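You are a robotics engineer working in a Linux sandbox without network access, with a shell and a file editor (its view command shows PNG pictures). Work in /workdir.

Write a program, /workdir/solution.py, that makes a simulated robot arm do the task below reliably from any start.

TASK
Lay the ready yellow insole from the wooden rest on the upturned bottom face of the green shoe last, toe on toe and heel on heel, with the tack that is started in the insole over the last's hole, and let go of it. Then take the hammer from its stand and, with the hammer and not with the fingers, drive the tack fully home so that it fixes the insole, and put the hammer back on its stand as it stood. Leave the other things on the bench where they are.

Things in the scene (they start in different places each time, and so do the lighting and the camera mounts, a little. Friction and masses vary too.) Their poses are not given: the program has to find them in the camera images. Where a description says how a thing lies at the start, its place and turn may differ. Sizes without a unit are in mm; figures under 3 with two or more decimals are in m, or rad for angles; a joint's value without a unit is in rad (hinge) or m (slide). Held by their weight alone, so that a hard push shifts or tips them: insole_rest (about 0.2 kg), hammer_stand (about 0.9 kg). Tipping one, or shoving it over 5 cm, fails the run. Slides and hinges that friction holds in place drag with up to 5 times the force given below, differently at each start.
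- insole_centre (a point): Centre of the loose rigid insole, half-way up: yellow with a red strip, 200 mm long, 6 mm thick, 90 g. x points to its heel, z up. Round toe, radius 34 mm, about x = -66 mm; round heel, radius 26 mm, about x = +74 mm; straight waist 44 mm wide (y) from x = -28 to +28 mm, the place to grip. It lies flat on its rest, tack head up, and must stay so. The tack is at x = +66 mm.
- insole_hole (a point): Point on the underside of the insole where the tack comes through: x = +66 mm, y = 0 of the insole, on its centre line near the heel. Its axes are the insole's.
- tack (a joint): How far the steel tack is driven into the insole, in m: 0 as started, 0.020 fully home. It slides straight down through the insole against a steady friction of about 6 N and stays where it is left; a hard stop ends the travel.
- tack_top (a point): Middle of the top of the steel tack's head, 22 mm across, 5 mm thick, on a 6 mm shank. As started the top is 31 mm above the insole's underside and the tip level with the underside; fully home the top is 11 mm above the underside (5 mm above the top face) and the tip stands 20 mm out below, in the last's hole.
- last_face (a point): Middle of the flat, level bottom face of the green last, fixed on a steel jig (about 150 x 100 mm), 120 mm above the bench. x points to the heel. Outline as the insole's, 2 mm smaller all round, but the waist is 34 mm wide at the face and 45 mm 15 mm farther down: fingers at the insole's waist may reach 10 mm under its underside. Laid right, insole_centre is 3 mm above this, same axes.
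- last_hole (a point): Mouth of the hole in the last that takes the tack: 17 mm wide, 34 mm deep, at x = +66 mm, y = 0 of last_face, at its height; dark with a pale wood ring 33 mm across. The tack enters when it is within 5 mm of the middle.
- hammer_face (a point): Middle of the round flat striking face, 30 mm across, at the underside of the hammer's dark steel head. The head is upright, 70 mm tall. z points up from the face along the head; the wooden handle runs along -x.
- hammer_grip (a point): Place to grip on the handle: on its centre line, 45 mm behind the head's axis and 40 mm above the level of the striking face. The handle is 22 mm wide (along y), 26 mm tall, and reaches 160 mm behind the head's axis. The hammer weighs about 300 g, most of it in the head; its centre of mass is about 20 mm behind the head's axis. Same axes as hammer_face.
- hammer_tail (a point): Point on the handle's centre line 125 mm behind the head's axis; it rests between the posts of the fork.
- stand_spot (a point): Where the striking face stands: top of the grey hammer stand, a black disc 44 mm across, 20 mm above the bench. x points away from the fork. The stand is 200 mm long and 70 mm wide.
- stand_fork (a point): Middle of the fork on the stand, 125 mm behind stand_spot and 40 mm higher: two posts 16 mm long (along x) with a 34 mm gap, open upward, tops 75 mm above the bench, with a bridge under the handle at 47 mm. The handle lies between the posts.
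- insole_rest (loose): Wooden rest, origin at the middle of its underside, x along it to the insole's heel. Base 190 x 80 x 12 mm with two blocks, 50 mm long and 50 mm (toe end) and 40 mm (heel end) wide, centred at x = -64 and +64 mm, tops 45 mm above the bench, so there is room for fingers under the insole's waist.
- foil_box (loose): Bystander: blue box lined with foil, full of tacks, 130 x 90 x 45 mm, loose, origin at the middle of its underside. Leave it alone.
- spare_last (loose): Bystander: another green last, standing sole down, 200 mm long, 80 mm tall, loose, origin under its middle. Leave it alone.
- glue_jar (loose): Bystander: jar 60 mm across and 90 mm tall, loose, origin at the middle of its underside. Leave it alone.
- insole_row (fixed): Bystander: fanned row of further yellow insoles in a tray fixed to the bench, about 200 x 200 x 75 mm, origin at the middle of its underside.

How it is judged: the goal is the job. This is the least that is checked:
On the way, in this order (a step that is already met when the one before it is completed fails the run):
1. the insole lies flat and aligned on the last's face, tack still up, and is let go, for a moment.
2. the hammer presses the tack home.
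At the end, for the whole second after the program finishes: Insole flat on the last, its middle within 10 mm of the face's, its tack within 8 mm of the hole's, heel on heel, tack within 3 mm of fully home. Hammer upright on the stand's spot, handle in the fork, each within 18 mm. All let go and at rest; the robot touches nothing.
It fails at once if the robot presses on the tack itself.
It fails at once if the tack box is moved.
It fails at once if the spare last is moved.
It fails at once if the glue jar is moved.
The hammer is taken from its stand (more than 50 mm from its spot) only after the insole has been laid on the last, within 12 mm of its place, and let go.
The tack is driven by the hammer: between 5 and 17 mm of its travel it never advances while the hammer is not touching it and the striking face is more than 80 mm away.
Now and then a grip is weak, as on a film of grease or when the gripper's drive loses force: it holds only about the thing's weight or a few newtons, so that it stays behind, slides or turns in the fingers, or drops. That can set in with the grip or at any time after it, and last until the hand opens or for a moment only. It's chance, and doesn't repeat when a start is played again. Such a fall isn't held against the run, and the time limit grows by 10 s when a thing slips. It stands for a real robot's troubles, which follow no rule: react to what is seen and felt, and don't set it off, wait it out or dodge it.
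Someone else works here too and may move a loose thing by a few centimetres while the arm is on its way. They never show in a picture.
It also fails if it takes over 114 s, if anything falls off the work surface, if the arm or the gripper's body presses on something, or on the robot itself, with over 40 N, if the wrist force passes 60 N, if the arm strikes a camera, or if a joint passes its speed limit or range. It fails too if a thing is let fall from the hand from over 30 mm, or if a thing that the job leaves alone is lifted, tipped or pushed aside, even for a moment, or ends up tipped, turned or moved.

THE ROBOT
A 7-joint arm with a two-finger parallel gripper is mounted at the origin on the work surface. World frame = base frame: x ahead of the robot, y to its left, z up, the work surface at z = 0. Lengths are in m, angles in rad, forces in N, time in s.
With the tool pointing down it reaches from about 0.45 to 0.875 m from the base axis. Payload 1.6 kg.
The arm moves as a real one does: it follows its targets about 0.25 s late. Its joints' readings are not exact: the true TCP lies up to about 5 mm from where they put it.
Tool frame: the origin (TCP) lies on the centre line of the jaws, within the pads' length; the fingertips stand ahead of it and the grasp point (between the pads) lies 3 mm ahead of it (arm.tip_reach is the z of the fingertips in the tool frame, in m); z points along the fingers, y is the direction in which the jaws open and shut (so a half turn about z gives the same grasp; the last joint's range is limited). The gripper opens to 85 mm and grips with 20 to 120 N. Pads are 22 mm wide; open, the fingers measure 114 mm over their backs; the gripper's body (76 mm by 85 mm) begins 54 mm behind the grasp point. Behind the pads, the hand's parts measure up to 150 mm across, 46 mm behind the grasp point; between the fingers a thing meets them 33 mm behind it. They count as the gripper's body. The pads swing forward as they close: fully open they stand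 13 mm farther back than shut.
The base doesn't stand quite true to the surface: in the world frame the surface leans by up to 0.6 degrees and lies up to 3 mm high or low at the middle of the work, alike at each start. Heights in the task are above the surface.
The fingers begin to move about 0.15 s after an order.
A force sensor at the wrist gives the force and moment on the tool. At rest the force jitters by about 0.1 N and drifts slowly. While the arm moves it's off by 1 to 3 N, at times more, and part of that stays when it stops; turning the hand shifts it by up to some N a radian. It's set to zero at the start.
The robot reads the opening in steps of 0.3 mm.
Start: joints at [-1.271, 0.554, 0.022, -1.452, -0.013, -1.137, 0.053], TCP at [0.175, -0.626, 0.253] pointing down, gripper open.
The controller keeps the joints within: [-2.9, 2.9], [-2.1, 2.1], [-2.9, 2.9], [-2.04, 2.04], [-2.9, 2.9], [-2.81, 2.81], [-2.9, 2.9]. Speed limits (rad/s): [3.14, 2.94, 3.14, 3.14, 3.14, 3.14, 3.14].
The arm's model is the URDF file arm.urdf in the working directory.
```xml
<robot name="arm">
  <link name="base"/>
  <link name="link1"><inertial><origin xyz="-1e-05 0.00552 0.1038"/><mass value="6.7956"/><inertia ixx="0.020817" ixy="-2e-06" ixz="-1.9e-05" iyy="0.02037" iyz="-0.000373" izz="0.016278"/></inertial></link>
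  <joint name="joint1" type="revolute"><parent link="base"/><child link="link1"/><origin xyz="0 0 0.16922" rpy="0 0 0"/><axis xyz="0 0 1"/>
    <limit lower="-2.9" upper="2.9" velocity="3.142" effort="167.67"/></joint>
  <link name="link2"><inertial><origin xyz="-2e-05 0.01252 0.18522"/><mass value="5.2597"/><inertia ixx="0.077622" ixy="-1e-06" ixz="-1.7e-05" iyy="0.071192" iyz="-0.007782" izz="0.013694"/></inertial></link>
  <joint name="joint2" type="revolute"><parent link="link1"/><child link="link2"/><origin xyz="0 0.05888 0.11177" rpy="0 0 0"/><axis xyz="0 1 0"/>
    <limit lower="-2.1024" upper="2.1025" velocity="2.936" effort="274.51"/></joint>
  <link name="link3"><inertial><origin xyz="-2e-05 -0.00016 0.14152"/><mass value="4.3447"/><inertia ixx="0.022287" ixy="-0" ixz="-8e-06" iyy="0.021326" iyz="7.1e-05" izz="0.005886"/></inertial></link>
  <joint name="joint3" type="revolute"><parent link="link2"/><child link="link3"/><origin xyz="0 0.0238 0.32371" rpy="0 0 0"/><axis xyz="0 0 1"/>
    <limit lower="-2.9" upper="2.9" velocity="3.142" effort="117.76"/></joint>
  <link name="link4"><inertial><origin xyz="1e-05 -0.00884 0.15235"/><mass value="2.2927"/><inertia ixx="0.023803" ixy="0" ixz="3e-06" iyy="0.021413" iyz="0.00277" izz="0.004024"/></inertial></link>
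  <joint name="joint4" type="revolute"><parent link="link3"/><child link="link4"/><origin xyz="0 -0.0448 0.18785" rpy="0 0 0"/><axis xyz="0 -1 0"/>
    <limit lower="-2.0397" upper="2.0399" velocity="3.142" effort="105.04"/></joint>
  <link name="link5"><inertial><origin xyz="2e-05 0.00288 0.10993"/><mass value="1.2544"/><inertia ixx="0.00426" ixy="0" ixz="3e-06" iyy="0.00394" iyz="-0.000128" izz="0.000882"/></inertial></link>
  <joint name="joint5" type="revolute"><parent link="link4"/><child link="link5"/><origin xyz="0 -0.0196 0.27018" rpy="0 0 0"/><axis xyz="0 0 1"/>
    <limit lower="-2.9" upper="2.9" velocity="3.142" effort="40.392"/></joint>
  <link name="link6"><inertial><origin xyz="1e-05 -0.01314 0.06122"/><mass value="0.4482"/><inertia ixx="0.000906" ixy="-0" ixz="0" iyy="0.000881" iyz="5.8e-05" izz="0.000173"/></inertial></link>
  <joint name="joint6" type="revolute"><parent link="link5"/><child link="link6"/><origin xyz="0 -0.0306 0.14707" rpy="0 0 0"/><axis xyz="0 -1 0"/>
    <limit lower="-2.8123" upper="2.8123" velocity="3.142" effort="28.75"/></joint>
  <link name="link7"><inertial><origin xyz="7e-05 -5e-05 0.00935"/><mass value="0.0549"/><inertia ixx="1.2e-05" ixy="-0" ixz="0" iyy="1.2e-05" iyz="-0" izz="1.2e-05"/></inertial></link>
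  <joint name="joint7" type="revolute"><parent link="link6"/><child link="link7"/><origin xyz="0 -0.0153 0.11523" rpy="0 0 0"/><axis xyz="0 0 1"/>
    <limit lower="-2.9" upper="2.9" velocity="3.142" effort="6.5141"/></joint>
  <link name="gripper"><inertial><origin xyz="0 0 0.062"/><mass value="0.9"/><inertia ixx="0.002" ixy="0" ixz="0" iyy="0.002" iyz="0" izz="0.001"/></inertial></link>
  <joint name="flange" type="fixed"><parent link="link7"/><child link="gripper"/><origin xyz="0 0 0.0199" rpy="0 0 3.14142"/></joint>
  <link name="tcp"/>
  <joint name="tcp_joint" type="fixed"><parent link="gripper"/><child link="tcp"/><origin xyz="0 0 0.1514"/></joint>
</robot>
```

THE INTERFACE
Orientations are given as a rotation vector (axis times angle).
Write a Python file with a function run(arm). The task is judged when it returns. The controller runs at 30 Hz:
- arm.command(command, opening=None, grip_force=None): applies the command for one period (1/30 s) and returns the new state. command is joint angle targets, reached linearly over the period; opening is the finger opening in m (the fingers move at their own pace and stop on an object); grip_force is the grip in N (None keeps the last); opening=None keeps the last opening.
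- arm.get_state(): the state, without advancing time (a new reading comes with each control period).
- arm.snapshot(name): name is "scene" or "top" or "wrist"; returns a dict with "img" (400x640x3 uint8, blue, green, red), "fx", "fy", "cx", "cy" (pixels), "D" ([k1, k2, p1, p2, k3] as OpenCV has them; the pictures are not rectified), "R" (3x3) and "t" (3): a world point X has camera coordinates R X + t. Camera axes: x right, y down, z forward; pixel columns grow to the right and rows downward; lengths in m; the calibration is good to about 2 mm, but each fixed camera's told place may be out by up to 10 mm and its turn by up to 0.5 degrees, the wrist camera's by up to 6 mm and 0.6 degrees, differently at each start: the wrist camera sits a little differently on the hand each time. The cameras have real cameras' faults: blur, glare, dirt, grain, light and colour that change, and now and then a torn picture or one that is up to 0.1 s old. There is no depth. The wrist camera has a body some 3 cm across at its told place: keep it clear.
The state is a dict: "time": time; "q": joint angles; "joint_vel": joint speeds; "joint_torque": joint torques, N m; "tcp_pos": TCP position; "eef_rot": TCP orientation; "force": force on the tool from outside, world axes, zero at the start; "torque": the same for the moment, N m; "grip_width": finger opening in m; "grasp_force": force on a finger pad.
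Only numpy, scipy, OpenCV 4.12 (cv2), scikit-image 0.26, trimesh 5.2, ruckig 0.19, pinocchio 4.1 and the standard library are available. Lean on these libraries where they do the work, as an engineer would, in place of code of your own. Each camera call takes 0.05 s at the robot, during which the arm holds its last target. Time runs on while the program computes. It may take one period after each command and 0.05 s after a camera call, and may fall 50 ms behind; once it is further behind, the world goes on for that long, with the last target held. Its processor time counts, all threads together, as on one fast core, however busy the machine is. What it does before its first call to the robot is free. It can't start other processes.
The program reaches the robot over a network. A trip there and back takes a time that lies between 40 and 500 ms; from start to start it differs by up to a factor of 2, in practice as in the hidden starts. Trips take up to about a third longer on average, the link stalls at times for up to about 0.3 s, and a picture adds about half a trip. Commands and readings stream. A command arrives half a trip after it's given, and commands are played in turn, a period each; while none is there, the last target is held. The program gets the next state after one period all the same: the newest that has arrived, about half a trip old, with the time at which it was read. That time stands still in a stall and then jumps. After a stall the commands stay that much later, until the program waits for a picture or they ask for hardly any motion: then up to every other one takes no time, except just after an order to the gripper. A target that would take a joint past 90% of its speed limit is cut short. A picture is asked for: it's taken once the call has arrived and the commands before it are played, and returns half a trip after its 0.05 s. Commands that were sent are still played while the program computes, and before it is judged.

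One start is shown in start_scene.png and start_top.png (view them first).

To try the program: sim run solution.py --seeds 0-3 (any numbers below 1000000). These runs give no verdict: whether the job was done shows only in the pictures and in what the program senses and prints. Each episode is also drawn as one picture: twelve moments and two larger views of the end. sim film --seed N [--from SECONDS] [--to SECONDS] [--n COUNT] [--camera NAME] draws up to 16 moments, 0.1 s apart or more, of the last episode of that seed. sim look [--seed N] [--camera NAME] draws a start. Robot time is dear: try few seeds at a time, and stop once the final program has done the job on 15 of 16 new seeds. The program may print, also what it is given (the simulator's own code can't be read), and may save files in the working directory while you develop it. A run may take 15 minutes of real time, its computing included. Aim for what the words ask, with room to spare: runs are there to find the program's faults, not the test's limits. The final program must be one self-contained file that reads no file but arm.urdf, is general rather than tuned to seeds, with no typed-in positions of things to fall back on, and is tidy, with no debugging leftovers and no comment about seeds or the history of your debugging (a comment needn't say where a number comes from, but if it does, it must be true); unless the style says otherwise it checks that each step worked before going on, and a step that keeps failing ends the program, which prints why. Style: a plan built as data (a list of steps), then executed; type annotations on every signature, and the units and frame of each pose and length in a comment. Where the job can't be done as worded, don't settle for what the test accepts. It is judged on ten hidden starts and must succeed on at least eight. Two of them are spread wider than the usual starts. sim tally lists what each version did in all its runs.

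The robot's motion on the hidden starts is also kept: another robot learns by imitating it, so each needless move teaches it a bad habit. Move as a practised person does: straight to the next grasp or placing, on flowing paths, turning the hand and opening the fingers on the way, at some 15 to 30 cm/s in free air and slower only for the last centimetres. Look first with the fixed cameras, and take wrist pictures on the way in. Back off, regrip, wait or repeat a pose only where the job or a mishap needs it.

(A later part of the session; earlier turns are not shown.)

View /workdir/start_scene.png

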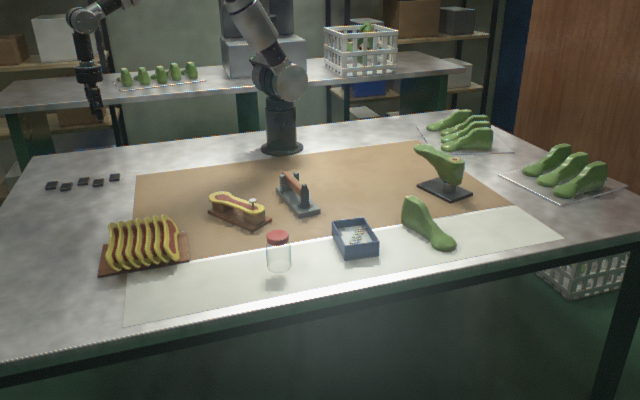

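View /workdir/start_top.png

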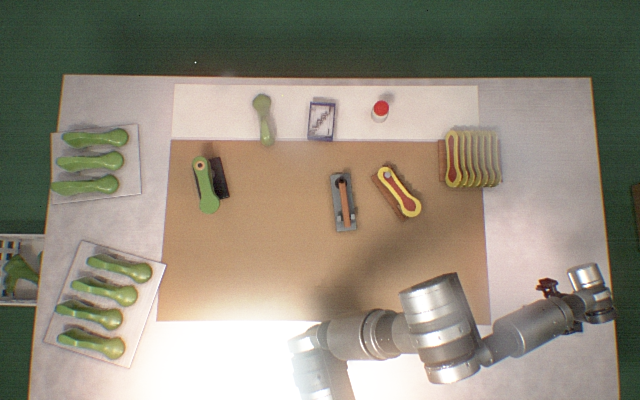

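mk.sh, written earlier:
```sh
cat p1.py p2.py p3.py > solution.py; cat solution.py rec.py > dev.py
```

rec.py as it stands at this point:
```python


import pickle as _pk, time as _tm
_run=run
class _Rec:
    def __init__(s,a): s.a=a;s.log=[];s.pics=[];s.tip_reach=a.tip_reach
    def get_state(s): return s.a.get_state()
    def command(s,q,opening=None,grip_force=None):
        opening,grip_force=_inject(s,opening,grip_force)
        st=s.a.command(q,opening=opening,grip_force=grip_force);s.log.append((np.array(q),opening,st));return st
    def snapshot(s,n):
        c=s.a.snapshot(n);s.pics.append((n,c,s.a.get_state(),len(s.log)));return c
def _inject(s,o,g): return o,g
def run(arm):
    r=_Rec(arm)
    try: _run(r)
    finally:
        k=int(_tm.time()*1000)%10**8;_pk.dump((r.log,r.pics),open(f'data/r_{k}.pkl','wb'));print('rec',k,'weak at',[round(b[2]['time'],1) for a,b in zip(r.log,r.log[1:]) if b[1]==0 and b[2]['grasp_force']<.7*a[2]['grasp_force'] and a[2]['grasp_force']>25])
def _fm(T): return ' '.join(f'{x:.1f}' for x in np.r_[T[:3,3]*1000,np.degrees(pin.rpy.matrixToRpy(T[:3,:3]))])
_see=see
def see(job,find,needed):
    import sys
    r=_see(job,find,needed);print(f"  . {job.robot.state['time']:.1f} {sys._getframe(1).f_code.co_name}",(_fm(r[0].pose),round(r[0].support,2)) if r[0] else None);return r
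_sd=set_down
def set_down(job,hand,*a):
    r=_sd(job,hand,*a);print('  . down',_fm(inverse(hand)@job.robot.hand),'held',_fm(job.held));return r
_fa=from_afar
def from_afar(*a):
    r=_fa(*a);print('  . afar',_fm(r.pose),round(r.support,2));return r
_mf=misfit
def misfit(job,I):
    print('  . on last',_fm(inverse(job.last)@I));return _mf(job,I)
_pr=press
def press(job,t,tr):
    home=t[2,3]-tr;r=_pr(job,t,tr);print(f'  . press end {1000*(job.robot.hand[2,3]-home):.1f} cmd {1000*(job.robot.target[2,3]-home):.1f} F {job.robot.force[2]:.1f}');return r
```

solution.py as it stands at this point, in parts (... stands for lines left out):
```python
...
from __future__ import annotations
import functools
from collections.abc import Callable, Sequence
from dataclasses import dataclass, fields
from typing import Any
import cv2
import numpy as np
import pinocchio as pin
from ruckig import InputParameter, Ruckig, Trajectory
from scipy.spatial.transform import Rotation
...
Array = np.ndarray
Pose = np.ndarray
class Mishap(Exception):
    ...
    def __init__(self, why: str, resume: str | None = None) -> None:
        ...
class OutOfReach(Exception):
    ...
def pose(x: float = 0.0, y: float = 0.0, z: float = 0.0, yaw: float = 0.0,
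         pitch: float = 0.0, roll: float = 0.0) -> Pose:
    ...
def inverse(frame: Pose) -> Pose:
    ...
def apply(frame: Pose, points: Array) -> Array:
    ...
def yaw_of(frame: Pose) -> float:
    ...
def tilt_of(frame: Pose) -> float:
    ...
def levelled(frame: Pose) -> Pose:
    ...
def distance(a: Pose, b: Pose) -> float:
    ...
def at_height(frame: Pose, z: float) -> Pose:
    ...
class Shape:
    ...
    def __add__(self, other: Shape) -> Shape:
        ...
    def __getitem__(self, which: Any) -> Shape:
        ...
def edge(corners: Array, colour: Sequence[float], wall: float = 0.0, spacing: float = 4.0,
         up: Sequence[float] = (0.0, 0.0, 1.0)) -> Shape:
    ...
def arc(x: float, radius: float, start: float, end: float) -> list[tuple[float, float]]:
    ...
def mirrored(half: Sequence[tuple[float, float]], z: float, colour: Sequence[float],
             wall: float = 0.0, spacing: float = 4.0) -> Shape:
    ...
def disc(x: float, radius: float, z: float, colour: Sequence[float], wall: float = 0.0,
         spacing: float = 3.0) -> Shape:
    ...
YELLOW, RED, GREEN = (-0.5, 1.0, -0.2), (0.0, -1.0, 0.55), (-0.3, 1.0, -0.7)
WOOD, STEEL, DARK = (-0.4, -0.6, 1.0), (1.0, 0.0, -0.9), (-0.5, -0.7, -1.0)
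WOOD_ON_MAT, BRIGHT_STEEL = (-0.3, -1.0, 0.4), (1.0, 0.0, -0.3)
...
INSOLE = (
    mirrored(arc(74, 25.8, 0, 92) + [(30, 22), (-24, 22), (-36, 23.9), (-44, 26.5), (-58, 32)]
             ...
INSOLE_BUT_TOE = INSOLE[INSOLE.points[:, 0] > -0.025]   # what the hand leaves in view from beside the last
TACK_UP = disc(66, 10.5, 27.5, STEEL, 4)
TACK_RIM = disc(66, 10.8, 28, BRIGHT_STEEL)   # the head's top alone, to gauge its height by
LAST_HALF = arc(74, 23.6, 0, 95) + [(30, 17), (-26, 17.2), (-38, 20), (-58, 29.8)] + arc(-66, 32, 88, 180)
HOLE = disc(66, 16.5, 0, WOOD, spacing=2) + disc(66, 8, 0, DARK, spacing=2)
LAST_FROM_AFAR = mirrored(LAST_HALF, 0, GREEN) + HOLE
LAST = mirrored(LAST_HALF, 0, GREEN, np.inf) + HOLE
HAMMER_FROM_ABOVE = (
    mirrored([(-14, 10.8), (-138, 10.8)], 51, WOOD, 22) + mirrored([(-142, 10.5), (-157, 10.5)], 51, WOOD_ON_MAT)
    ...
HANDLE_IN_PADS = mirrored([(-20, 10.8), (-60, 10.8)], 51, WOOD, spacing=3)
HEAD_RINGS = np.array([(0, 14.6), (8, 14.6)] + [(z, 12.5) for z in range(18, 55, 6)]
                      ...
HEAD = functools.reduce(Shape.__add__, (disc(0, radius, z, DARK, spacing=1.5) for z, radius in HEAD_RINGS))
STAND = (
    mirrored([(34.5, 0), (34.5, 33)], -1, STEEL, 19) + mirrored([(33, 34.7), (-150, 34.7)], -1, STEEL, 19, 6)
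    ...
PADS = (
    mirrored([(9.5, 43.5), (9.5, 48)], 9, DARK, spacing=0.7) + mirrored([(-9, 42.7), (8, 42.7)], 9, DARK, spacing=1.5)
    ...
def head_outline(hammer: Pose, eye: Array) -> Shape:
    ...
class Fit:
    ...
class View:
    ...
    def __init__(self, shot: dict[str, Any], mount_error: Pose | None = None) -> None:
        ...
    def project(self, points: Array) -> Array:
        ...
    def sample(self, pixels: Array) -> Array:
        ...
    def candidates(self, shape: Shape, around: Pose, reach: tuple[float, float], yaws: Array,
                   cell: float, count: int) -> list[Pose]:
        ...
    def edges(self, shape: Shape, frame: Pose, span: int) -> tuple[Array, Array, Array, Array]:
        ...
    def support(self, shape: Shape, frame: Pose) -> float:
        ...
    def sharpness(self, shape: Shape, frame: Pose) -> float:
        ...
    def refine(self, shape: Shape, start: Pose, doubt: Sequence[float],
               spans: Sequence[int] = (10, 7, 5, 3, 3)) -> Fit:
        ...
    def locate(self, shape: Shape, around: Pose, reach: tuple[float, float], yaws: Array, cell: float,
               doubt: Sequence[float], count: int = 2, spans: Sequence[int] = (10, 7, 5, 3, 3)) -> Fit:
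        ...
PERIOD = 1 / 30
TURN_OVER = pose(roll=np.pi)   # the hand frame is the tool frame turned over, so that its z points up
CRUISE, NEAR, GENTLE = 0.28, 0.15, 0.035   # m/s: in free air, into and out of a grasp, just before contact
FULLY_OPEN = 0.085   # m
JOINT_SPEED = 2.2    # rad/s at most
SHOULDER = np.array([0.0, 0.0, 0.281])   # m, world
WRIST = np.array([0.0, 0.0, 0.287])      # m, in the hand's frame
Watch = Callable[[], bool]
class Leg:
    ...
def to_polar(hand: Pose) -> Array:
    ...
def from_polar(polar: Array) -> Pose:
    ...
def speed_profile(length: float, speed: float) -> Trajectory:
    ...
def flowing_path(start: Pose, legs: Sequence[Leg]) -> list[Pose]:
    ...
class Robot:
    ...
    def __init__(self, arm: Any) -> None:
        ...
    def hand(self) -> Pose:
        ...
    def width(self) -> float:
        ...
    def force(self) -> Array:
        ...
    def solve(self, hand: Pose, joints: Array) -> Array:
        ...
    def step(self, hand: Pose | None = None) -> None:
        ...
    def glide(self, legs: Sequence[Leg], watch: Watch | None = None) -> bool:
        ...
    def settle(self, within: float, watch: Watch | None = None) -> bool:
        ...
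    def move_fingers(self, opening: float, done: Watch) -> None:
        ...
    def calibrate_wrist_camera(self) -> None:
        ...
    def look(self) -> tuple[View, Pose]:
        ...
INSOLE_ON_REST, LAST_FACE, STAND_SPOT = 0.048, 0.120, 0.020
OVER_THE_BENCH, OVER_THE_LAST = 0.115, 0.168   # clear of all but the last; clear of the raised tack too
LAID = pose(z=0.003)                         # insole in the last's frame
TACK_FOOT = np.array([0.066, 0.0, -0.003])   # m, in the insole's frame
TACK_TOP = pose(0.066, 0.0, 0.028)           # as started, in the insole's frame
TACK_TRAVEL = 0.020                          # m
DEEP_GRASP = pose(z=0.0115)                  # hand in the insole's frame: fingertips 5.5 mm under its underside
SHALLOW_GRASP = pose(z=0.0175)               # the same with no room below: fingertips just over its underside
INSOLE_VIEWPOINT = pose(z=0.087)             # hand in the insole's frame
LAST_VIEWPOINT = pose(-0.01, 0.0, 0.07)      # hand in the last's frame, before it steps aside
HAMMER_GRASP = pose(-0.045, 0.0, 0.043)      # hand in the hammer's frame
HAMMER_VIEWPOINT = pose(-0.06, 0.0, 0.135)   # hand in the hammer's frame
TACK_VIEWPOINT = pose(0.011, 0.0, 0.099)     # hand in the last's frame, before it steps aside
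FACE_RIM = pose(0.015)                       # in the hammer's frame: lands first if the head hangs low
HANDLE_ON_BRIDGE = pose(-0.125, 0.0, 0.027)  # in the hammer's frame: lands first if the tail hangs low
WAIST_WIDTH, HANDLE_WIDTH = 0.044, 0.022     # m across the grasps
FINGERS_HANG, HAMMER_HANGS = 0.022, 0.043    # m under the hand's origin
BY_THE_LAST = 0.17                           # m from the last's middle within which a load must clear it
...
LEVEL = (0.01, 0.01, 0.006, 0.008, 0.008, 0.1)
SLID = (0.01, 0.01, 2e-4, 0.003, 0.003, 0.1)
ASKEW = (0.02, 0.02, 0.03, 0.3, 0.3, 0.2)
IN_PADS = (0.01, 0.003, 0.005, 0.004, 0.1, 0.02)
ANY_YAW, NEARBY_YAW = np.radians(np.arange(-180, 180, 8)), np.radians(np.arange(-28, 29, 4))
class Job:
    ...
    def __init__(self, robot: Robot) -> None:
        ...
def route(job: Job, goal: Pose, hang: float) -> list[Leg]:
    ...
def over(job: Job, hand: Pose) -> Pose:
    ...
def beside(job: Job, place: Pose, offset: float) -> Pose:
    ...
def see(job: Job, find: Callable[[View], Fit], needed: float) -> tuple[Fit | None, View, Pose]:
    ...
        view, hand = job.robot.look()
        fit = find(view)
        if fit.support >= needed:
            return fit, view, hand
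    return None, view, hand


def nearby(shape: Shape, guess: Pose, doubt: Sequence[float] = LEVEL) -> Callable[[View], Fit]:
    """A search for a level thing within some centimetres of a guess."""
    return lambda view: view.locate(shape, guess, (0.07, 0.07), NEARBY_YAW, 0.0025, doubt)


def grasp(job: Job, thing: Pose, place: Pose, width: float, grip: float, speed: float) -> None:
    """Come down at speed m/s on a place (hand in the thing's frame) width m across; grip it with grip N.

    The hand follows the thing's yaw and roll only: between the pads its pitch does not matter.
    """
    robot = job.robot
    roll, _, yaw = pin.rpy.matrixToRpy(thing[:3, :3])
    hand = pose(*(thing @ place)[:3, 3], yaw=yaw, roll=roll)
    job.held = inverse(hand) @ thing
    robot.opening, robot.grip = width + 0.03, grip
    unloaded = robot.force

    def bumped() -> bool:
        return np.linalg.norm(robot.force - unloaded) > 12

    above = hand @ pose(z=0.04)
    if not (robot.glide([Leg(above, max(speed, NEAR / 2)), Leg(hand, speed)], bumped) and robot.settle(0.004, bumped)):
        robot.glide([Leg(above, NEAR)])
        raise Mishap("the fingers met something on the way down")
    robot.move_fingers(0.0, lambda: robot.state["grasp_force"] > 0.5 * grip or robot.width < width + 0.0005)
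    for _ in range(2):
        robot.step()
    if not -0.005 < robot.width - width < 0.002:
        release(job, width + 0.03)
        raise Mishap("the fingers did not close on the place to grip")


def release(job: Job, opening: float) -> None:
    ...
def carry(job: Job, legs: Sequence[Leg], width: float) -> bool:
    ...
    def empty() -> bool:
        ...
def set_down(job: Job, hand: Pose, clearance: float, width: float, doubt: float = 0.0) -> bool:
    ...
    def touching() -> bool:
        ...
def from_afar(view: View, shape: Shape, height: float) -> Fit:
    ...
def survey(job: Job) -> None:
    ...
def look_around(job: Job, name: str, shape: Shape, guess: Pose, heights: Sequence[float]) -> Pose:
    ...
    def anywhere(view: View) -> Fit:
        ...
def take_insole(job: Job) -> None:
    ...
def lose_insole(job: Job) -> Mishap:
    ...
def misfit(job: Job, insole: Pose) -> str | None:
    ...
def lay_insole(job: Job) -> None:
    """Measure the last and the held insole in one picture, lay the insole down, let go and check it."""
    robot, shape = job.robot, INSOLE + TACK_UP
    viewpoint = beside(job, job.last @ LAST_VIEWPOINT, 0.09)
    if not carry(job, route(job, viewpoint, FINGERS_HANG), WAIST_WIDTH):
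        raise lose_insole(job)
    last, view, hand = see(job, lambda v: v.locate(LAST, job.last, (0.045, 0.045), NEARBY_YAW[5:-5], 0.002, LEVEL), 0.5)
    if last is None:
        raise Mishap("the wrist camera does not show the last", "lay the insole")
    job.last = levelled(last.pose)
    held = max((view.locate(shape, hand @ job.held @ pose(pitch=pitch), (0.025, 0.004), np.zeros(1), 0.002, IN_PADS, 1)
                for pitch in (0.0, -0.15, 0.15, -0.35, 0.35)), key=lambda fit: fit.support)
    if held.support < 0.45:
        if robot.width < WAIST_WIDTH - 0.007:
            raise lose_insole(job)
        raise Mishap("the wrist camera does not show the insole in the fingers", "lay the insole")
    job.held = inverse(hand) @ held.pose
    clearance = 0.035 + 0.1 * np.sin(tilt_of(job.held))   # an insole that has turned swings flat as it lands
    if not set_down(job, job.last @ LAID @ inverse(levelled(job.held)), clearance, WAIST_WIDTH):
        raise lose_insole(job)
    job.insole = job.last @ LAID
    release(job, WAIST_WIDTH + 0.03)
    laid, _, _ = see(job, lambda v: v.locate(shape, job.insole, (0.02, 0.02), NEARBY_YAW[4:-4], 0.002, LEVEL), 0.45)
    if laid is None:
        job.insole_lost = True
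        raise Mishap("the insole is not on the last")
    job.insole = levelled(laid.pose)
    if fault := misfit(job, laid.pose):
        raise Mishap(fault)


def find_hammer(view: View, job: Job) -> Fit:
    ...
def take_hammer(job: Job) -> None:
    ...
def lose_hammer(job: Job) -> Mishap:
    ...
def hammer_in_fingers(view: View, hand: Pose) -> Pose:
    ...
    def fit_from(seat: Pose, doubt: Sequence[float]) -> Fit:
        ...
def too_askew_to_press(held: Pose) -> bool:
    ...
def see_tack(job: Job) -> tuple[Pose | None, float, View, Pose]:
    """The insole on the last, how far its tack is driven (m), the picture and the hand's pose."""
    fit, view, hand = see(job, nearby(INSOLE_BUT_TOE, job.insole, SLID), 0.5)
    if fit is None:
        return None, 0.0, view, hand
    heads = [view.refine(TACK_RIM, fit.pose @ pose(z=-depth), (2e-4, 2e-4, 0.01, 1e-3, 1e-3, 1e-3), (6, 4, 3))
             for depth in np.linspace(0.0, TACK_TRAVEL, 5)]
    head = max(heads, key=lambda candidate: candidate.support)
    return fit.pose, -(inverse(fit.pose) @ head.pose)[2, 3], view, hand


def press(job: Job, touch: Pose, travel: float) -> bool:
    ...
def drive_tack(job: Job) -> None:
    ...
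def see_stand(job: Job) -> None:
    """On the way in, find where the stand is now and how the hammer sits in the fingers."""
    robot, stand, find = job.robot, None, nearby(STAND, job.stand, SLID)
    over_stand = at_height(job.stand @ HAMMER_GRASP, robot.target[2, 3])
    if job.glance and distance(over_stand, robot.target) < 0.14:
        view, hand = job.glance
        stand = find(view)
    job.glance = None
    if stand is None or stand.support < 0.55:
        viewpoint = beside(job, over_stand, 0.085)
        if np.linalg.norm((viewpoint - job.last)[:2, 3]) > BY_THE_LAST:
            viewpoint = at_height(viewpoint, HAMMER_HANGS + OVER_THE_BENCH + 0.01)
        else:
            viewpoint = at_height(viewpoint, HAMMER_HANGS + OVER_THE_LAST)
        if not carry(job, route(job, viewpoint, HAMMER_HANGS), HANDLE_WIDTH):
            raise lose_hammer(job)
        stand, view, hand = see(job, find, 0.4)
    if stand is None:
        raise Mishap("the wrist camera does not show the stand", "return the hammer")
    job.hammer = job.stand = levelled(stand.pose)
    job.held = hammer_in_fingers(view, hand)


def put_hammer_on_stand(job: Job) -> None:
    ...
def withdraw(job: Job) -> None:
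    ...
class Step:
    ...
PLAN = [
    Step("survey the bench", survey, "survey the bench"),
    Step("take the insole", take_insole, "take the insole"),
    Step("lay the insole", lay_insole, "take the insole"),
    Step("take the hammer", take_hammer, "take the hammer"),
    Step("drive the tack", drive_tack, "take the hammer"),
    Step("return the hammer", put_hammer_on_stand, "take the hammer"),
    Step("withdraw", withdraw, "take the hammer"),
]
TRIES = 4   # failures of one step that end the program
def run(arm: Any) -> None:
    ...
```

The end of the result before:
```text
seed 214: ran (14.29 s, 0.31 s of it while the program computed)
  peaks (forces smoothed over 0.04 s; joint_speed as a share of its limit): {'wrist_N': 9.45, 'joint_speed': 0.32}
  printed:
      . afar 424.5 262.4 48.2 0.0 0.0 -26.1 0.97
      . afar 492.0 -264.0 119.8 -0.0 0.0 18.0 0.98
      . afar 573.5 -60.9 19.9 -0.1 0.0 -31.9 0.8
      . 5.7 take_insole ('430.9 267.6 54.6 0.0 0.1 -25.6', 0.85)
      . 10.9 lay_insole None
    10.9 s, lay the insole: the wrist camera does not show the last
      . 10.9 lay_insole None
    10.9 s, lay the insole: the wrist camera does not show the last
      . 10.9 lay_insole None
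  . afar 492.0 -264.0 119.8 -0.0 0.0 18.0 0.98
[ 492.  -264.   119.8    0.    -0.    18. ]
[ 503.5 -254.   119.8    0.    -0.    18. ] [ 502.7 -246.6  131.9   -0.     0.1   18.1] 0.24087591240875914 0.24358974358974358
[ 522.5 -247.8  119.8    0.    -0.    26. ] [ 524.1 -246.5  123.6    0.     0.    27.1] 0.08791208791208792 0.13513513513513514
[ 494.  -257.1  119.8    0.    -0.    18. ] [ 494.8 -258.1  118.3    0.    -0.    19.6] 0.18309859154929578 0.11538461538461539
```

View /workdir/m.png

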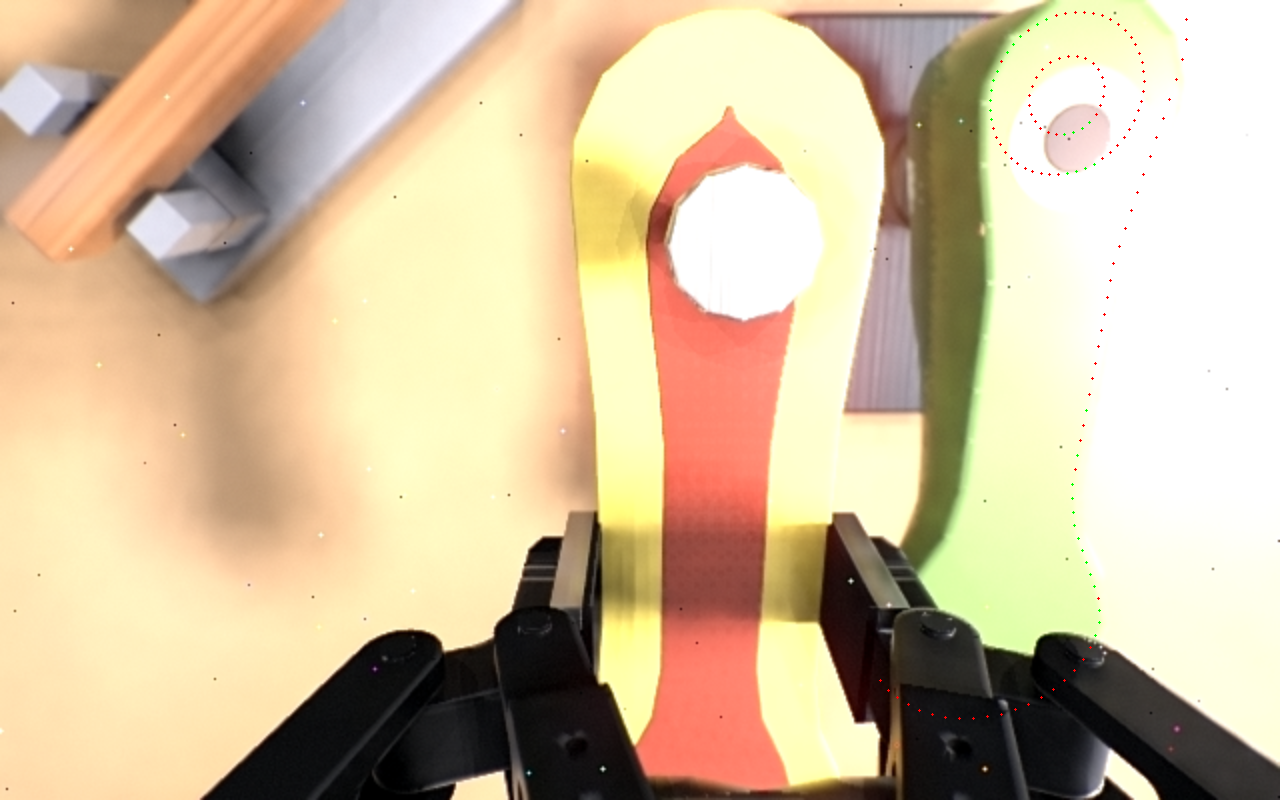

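```bash
cd /workdir; python - <<'E'
def rep(a,b):
    global s
    assert a in s,a
    s=s.replace(a,b)
s=open('p3.py').read()
a=s.index('def see(');b=s.index('def nearby')
s=s[:a]+'''def other_viewpoints(job: Job, place: Pose | None, hang: float) -> list[Pose]:
    """Hand poses to escape glare: across a place that is seen from beside it, or else to either side."""
    here = job.robot.target
    sidesteps = (0.09, -0.09) if place is None else (2 * (inverse(here) @ place)[1, 3],)   # m, along the hand's y
    return [at_height(levelled(here) @ pose(y=y), max(here[2, 3], hang + OVER_THE_LAST)) for y in sidesteps]


def see(job: Job, find: Callable[[View], Fit], needed: float, beside_of: Pose | None = None,
        hang: float = FINGERS_HANG) -> tuple[Fit | None, View, Pose]:
    """Find a thing in a wrist picture; also returns the picture and the hand's pose.

    A poor picture is taken again, then from other viewpoints. beside_of is the place looked at
    when a load, reaching hang m below the hand, keeps it from being seen from straight above.
    """
    for viewpoint in (None, None, *other_viewpoints(job, beside_of, hang)):
        if viewpoint is not None:
            job.robot.glide(route(job, viewpoint, hang))
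        view, hand = job.robot.look()
        fit = find(view)
        if fit.support >= needed:
            return fit, view, hand
    return None, view, hand


'''+s[b:]
rep("NEARBY_YAW[5:-5], 0.002, LEVEL), 0.5)","NEARBY_YAW[5:-5], 0.002, LEVEL),\n                           0.5, job.last)")
rep("job.insole, SLID), 0.5)","job.insole, SLID), 0.5, job.last, HAMMER_HANGS)")
rep("see(job, find, 0.4)","see(job, find, 0.4, job.stand, HAMMER_HANGS)")
rep('''    if not (robot.glide([Leg(above, max(speed, NEAR / 2)), Leg(hand, speed)], bumped) and robot.settle(0.004, bumped)):
''','''    legs = [Leg(above, max(speed, NEAR / 2)), Leg(hand, speed)]
    if np.linalg.norm((above - robot.target)[:2, 3]) > 0.06:
        legs.insert(0, Leg(at_height(above, robot.target[2, 3]), CRUISE))
    if not (robot.glide(legs, bumped) and robot.settle(0.004, bumped)):
''')
open('p3.py','w').write(s)
s=open('rec.py').read()
rep("def see(job,find,needed):","def see(job,find,needed,*a):");rep("_see(job,find,needed)","_see(job,find,needed,*a)")
open('rec.py','w').write(s)
E
sh mk.sh; awk 'length>120{print FILENAME":"FNR}' solution.py; cat > inj4.py <<'E'
_see2=see
def see(job,find,needed,*a):
    n=[0]
    def f(v):
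        n[0]+=1
        return find(v) if n[0]>2 else Fit(np.eye(4),0.)
    return _see2(job,f,needed,*a)
E
cat dev.py inj4.py > dev1.py; sim run dev.py --seeds 214;  sim run dev1.py --seeds 7
```

```text
seed 214: ran (37.63 s, 0.44 s of it while the program computed)
  peaks (forces smoothed over 0.04 s; joint_speed as a share of its limit): {'wrist_N': 19.41, 'joint_speed': 0.42}
  printed:
      . afar 424.5 262.4 48.2 0.0 0.0 -26.1 0.97
      . afar 492.0 -264.0 119.8 -0.0 0.0 18.0 0.98
      . afar 573.5 -60.9 19.9 -0.1 0.0 -31.9 0.8
      . 5.7 take_insole ('430.9 267.7 54.4 0.0 0.1 -25.7', 0.88)
      . 13.0 lay_insole ('496.7 -260.9 120.8 -0.0 -0.5 18.6', 0.79)
      . down 0.1 -0.3 0.7 -0.0 -0.0 -0.0 held -0.4 0.2 -13.3 0.0 0.9 -0.1
      . 15.5 lay_insole ('496.9 -261.2 124.1 0.3 0.4 18.5', 0.67)
      . on last 0.1 -0.4 3.3 0.3 0.4 -0.0
      . 18.1 take_hammer ('579.7 -56.0 21.0 -0.0 0.0 -31.2', 0.75)
      . 24.4 see_tack ('496.3 -261.6 124.1 -0.0 0.0 18.2', 0.77)
      . on last -0.6 -0.5 3.3 -0.0 0.0 -0.3
      . press end -1.1 cmd -4.6 F 13.1
      . 29.9 see_tack ('497.1 -260.6 124.1 -0.0 -0.0 18.8', 0.53)
    tack seen 18.0 mm in, stop felt
      . 31.7 see_stand ('578.1 -56.7 20.9 -0.0 -0.0 -31.6', 0.86)
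      . down 0.2 0.1 0.8 0.0 -0.0 -0.0 held 45.0 0.0 -43.0 0.0 -0.0 0.0
      . 35.9 withdraw ('577.7 -56.9 21.9 -0.0 0.2 -31.4', 0.84)
    done: the insole is tacked on the last and the hammer is back on its stand
    rec 22083747 weak at []
seed 214 drawn, picture: /workdir/pics/film_66_214.png
1 run
seed 7: ran (49.62 s, 0.46 s of it while the program computed)
  peaks (forces smoothed over 0.04 s; joint_speed as a share of its limit): {'wrist_N': 21.45, 'joint_speed': 0.26}
  printed:
      . afar 428.3 230.9 48.0 0.0 -0.0 34.9 0.98
      . afar 551.0 -193.9 120.3 -0.0 -0.0 -12.7 0.92
      . afar 667.7 -95.1 20.1 -0.1 -0.0 -17.9 0.76
      . 7.5 see ('429.3 232.5 52.6 -0.1 -0.1 35.1', 0.84)
      . 15.5 see ('547.8 -194.1 119.9 0.1 0.2 -12.4', 0.83)
      . down 0.1 -0.4 1.0 -0.0 -0.0 -0.0 held 0.2 0.1 -12.9 0.1 0.3 0.0
      . 20.1 see ('548.5 -194.4 124.2 0.0 0.2 -12.1', 0.65)
      . on last 0.7 -0.1 4.4 0.0 0.2 0.3
      . 23.8 see ('671.6 -99.1 20.0 -0.0 -0.0 -17.8', 0.58)
      . 30.4 see ('546.8 -194.9 124.3 0.1 -0.0 -12.7', 0.92)
      . on last -0.8 -1.0 4.4 0.1 -0.0 -0.3
      . press end 1.0 cmd -3.7 F 16.4
      . 38.0 see ('546.8 -194.8 124.3 0.0 -0.0 -12.6', 0.98)
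    tack seen 22.1 mm in, stop felt
      . 41.6 see ('668.6 -98.6 19.9 0.0 0.0 -17.9', 0.63)
      . down 0.5 0.3 4.4 0.0 -0.1 0.0 held 45.0 0.0 -43.0 0.0 -0.0 0.0
      . 47.9 see ('668.9 -101.0 17.3 -0.0 -0.0 -17.6', 0.61)
    done: the insole is tacked on the last and the hammer is back on its stand
    rec 22138446 weak at [26.9, 27.0]
seed 7 drawn, picture: /workdir/pics/film_67_7.png
1 run
```

```bash
cd /workdir; sim run solution.py --seeds 300-307 | grep -v -E "drawn|printed"
```

```text
seed 300: ran (31.42 s, 0.29 s of it while the program computed)
  peaks (forces smoothed over 0.04 s; joint_speed as a share of its limit): {'wrist_N': 30.38, 'joint_speed': 0.3}
    tack seen 19.5 mm in, stop felt
    done: the insole is tacked on the last and the hammer is back on its stand
seed 301: ran (38.28 s, 0.3 s of it while the program computed)
  peaks (forces smoothed over 0.04 s; joint_speed as a share of its limit): {'wrist_N': 28.03, 'joint_speed': 0.43}
    19.1 s, drive the tack: the hammer slipped from the fingers
    tack seen 20.6 mm in, stop felt
    done: the insole is tacked on the last and the hammer is back on its stand
seed 302: ran (38.39 s, 0.3 s of it while the program computed)
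  peaks (forces smoothed over 0.04 s; joint_speed as a share of its limit): {'wrist_N': 23.14, 'joint_speed': 0.34}
    tack seen 21.8 mm in, stop felt
    done: the insole is tacked on the last and the hammer is back on its stand
seed 303: ran (33.06 s, 0.33 s of it while the program computed)
  peaks (forces smoothed over 0.04 s; joint_speed as a share of its limit): {'wrist_N': 39.95, 'joint_speed': 0.39}
    tack seen 21.6 mm in, stop felt
    done: the insole is tacked on the last and the hammer is back on its stand
seed 304: ran (35.96 s, 0.24 s of it while the program computed)
  peaks (forces smoothed over 0.04 s; joint_speed as a share of its limit): {'wrist_N': 28.17, 'joint_speed': 0.32}
    tack seen 22.3 mm in, stop felt
    done: the insole is tacked on the last and the hammer is back on its stand
seed 305: ran (35.71 s, 0.3 s of it while the program computed)
  peaks (forces smoothed over 0.04 s; joint_speed as a share of its limit): {'wrist_N': 20.32, 'joint_speed': 0.35}
    16.9 s, drive the tack: the hammer slipped from the fingers
    tack seen 21.2 mm in, stop felt
    done: the insole is tacked on the last and the hammer is back on its stand
seed 306: ran (32.91 s, 0.3 s of it while the program computed)
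  peaks (forces smoothed over 0.04 s; joint_speed as a share of its limit): {'wrist_N': 28.54, 'joint_speed': 0.56}
    tack seen 20.2 mm in, stop felt
    done: the insole is tacked on the last and the hammer is back on its stand
seed 307: ran (56.44 s, 0.26 s of it while the program computed)
  peaks (forces smoothed over 0.04 s; joint_speed as a share of its limit): {'wrist_N': 27.17, 'joint_speed': 0.29}
    tack seen 14.7 mm in, stop not felt
    36.2 s, drive the tack: the tack is not home
    tack seen 19.6 mm in, stop felt
    done: the insole is tacked on the last and the hammer is back on its stand
8 run
```

```bash
cd /workdir; sim run solution.py --seeds 308-315 | grep -v -E "drawn|printed"; python -c "
import cv2,glob,numpy as np
I=[]
for s in range(300,316):
    im=cv2.imread(glob.glob(f'pics/film_*_{s}.png')[0])[675:];o=np.hstack([cv2.resize(im[:,:600],(300,225)),cv2.resize(im[130:355,730:1090],(360,225))]);I.append(cv2.putText(o,str(s),(5,40),0,.7,(0,0,255),2))
I+=[I[0]*0]*2
cv2.imwrite('m.png',np.vstack([np.hstack(I[i:i+3]) for i in range(0,18,3)]))"; sim tally
```

View /workdir/m.png

```text
seed 308: ran (28.89 s, 0.32 s of it while the program computed)
  peaks (forces smoothed over 0.04 s; joint_speed as a share of its limit): {'wrist_N': 23.87, 'joint_speed': 0.29}
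    tack seen 20.8 mm in, stop felt
    done: the insole is tacked on the last and the hammer is back on its stand
seed 309: ran (34.76 s, 0.29 s of it while the program computed)
  peaks (forces smoothed over 0.04 s; joint_speed as a share of its limit): {'wrist_N': 28.61, 'joint_speed': 0.16}
    tack seen 21.5 mm in, stop felt
    done: the insole is tacked on the last and the hammer is back on its stand
seed 310: ran (32.1 s, 0.32 s of it while the program computed)
  peaks (forces smoothed over 0.04 s; joint_speed as a share of its limit): {'wrist_N': 28.18, 'joint_speed': 0.28}
    tack seen 20.7 mm in, stop felt
    done: the insole is tacked on the last and the hammer is back on its stand
seed 311: ran (36.47 s, 0.32 s of it while the program computed)
  peaks (forces smoothed over 0.04 s; joint_speed as a share of its limit): {'wrist_N': 24.42, 'joint_speed': 0.16}
    tack seen 20.6 mm in, stop felt
    done: the insole is tacked on the last and the hammer is back on its stand
seed 312: ran (34.11 s, 0.28 s of it while the program computed)
  peaks (forces smoothed over 0.04 s; joint_speed as a share of its limit): {'wrist_N': 24.25, 'joint_speed': 0.32}
    tack seen 21.2 mm in, stop felt
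    done: the insole is tacked on the last and the hammer is back on its stand
seed 313: ran (34.97 s, 0.27 s of it while the program computed)
  peaks (forces smoothed over 0.04 s; joint_speed as a share of its limit): {'wrist_N': 30.38, 'joint_speed': 0.2}
    tack seen 21.7 mm in, stop felt
    done: the insole is tacked on the last and the hammer is back on its stand
seed 314: ran (35.4 s, 0.28 s of it while the program computed)
  peaks (forces smoothed over 0.04 s; joint_speed as a share of its limit): {'wrist_N': 22.38, 'joint_speed': 0.34}
    tack seen 21.8 mm in, stop felt
    done: the insole is tacked on the last and the hammer is back on its stand
seed 315: ran (33.92 s, 0.33 s of it while the program computed)
  peaks (forces smoothed over 0.04 s; joint_speed as a share of its limit): {'wrist_N': 22.85, 'joint_speed': 0.35}
    tack seen 20.5 mm in, stop felt
    done: the insole is tacked on the last and the hammer is back on its stand
8 run
versions 1-5: 23 runs
version 6, dev1.py: 3 runs, on seeds 11-13; peak wrist force 26 N, highest fall 112 mm, largest shift of a thing to be left alone 0 mm
version 7, dev1.py: 1 runs, on seeds 14; peak wrist force 9 N, highest fall 0 mm, largest shift of a thing to be left alone 0 mm
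version 8, dev1.py: 1 runs, on seeds 9; peak wrist force 12 N, highest fall 0 mm, largest shift of a thing to be left alone 0 mm
version 9, dev1.py: 1 runs, on seeds 9; peak wrist force 34 N, highest fall 0 mm, largest shift of a thing to be left alone 0 mm
version 10, dev1.py: 2 runs, on seeds 15-16; peak wrist force 29 N, highest fall 7 mm, largest shift of a thing to be left alone 0 mm
version 11, solution.py: 16 runs, on seeds 100-115; peak wrist force 38 N, highest fall 0 mm, largest shift of a thing to be left alone 0 mm
version 12, dev.py: 1 runs, on seeds 110; peak wrist force 21 N, highest fall 0 mm, largest shift of a thing to be left alone 0 mm
version 13, solution.py: 16 runs, on seeds 200-215; peak wrist force 38 N, highest fall 0 mm, largest shift of a thing to be left alone 0 mm
version 14, dev.py: 1 runs, on seeds 214; peak wrist force 9 N, highest fall 0 mm, largest shift of a thing to be left alone 0 mm
version 15, dev.py: 1 runs, on seeds 214; peak wrist force 19 N, highest fall 0 mm, largest shift of a thing to be left alone 0 mm
version 16, dev1.py: 1 runs, on seeds 7; peak wrist force 21 N, highest fall 0 mm, largest shift of a thing to be left alone 0 mm
version 17, solution.py as it stands: 16 runs, on seeds 300-315; peak wrist force 40 N, highest fall 0 mm, largest shift of a thing to be left alone 0 mm
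```

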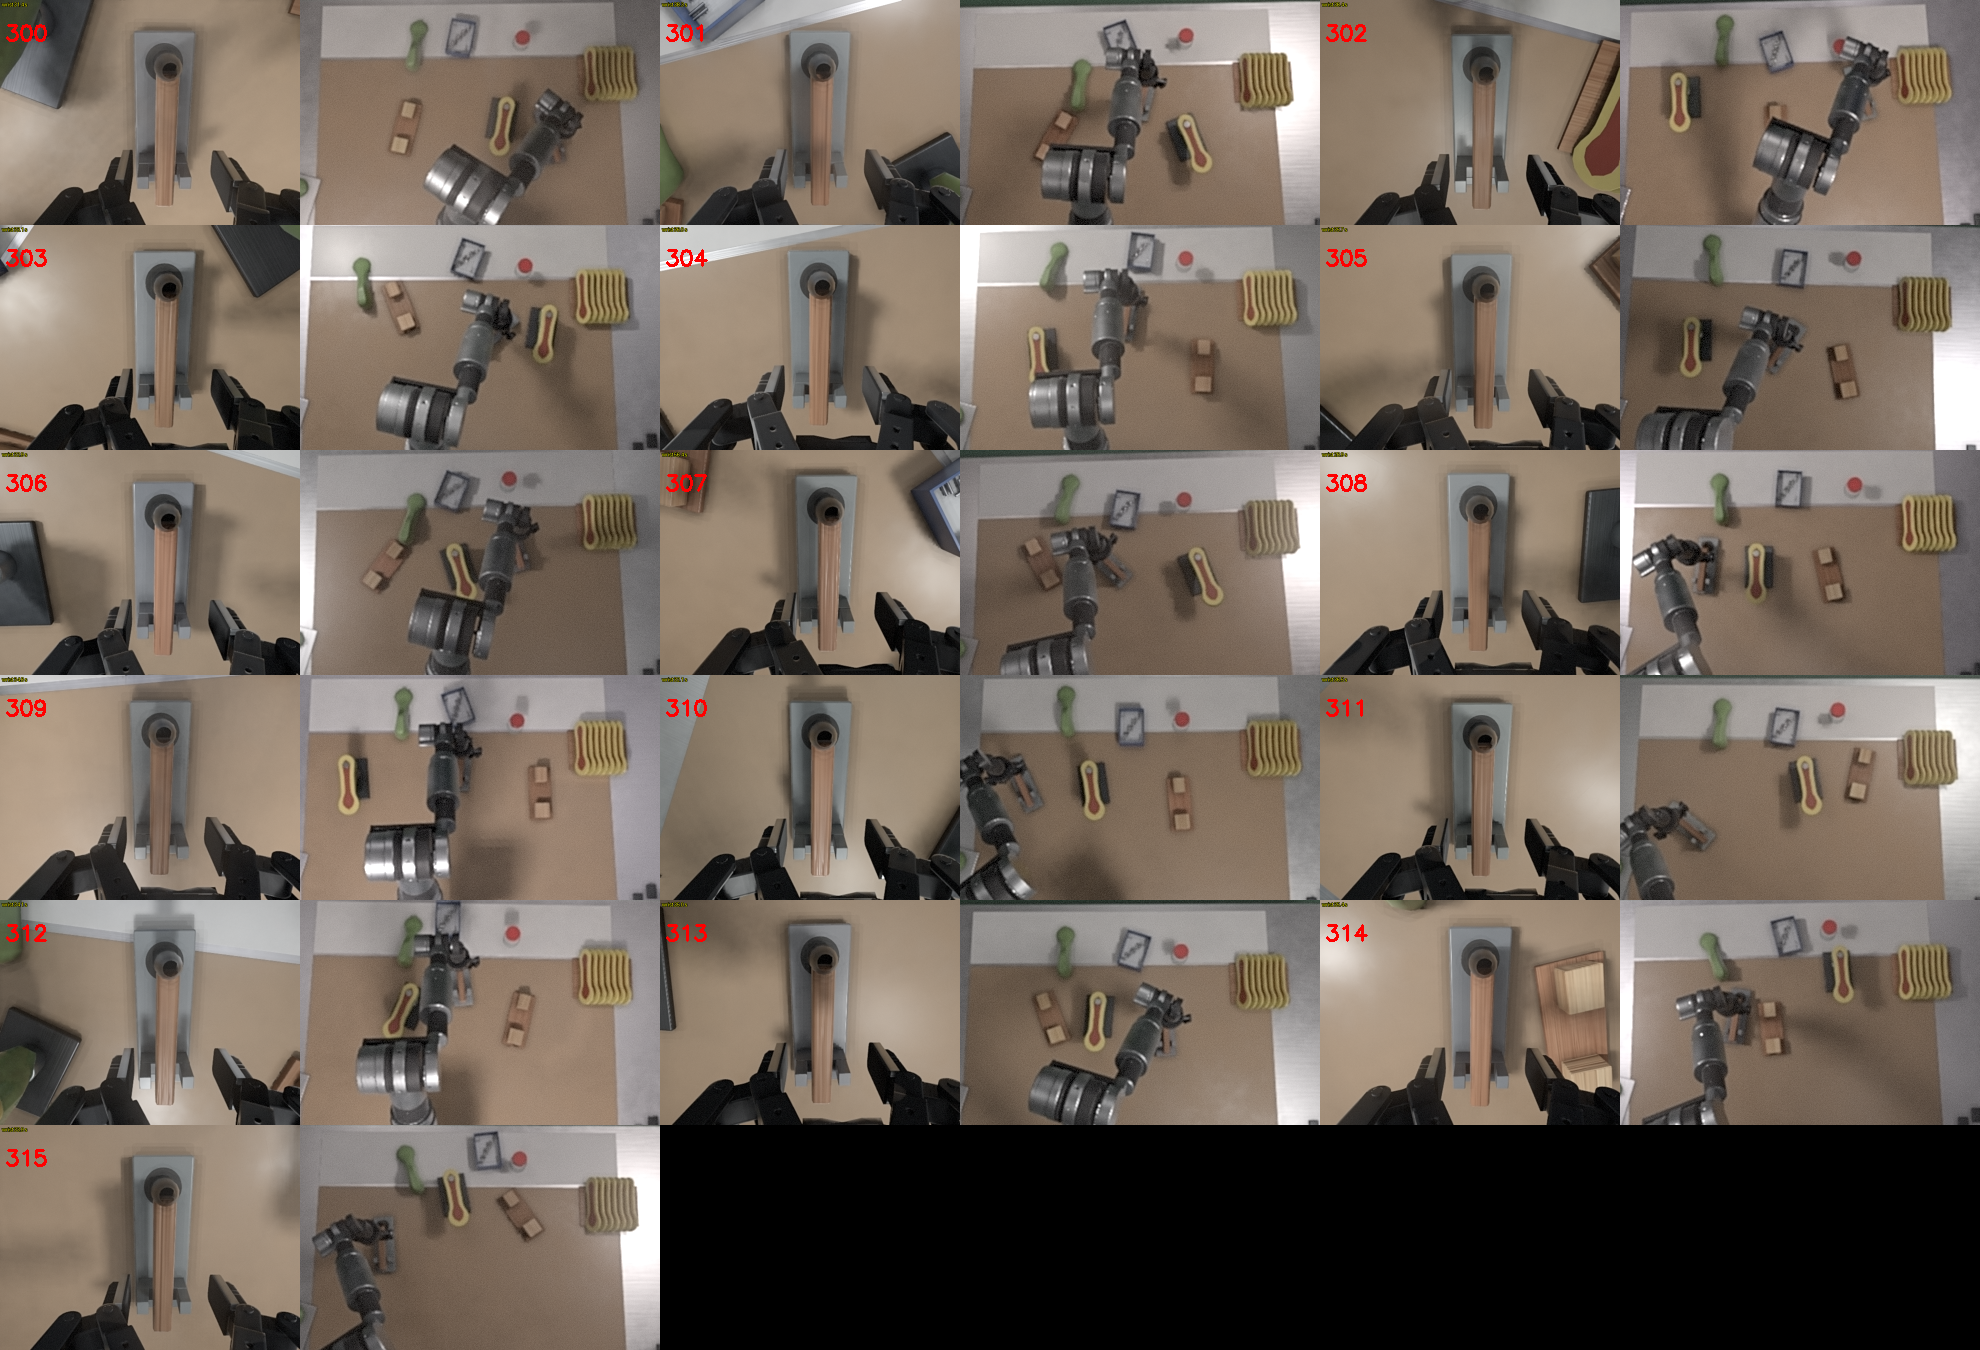

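```bash
cd /workdir; mkdir -p scratch; for f in *.py *.sh *.txt m*.png data; do [ "$f" != solution.py ] && mv "$f" scratch/; done; rm -rf __pycache__; ls; sim tally | tail -1
```

```text
arm.urdf
pics
scratch
solution.py
start_scene.png
start_top.png
version 17, solution.py as it stands: 16 runs, on seeds 300-315; peak wrist force 40 N, highest fall 0 mm, largest shift of a thing to be left alone 0 mm
```

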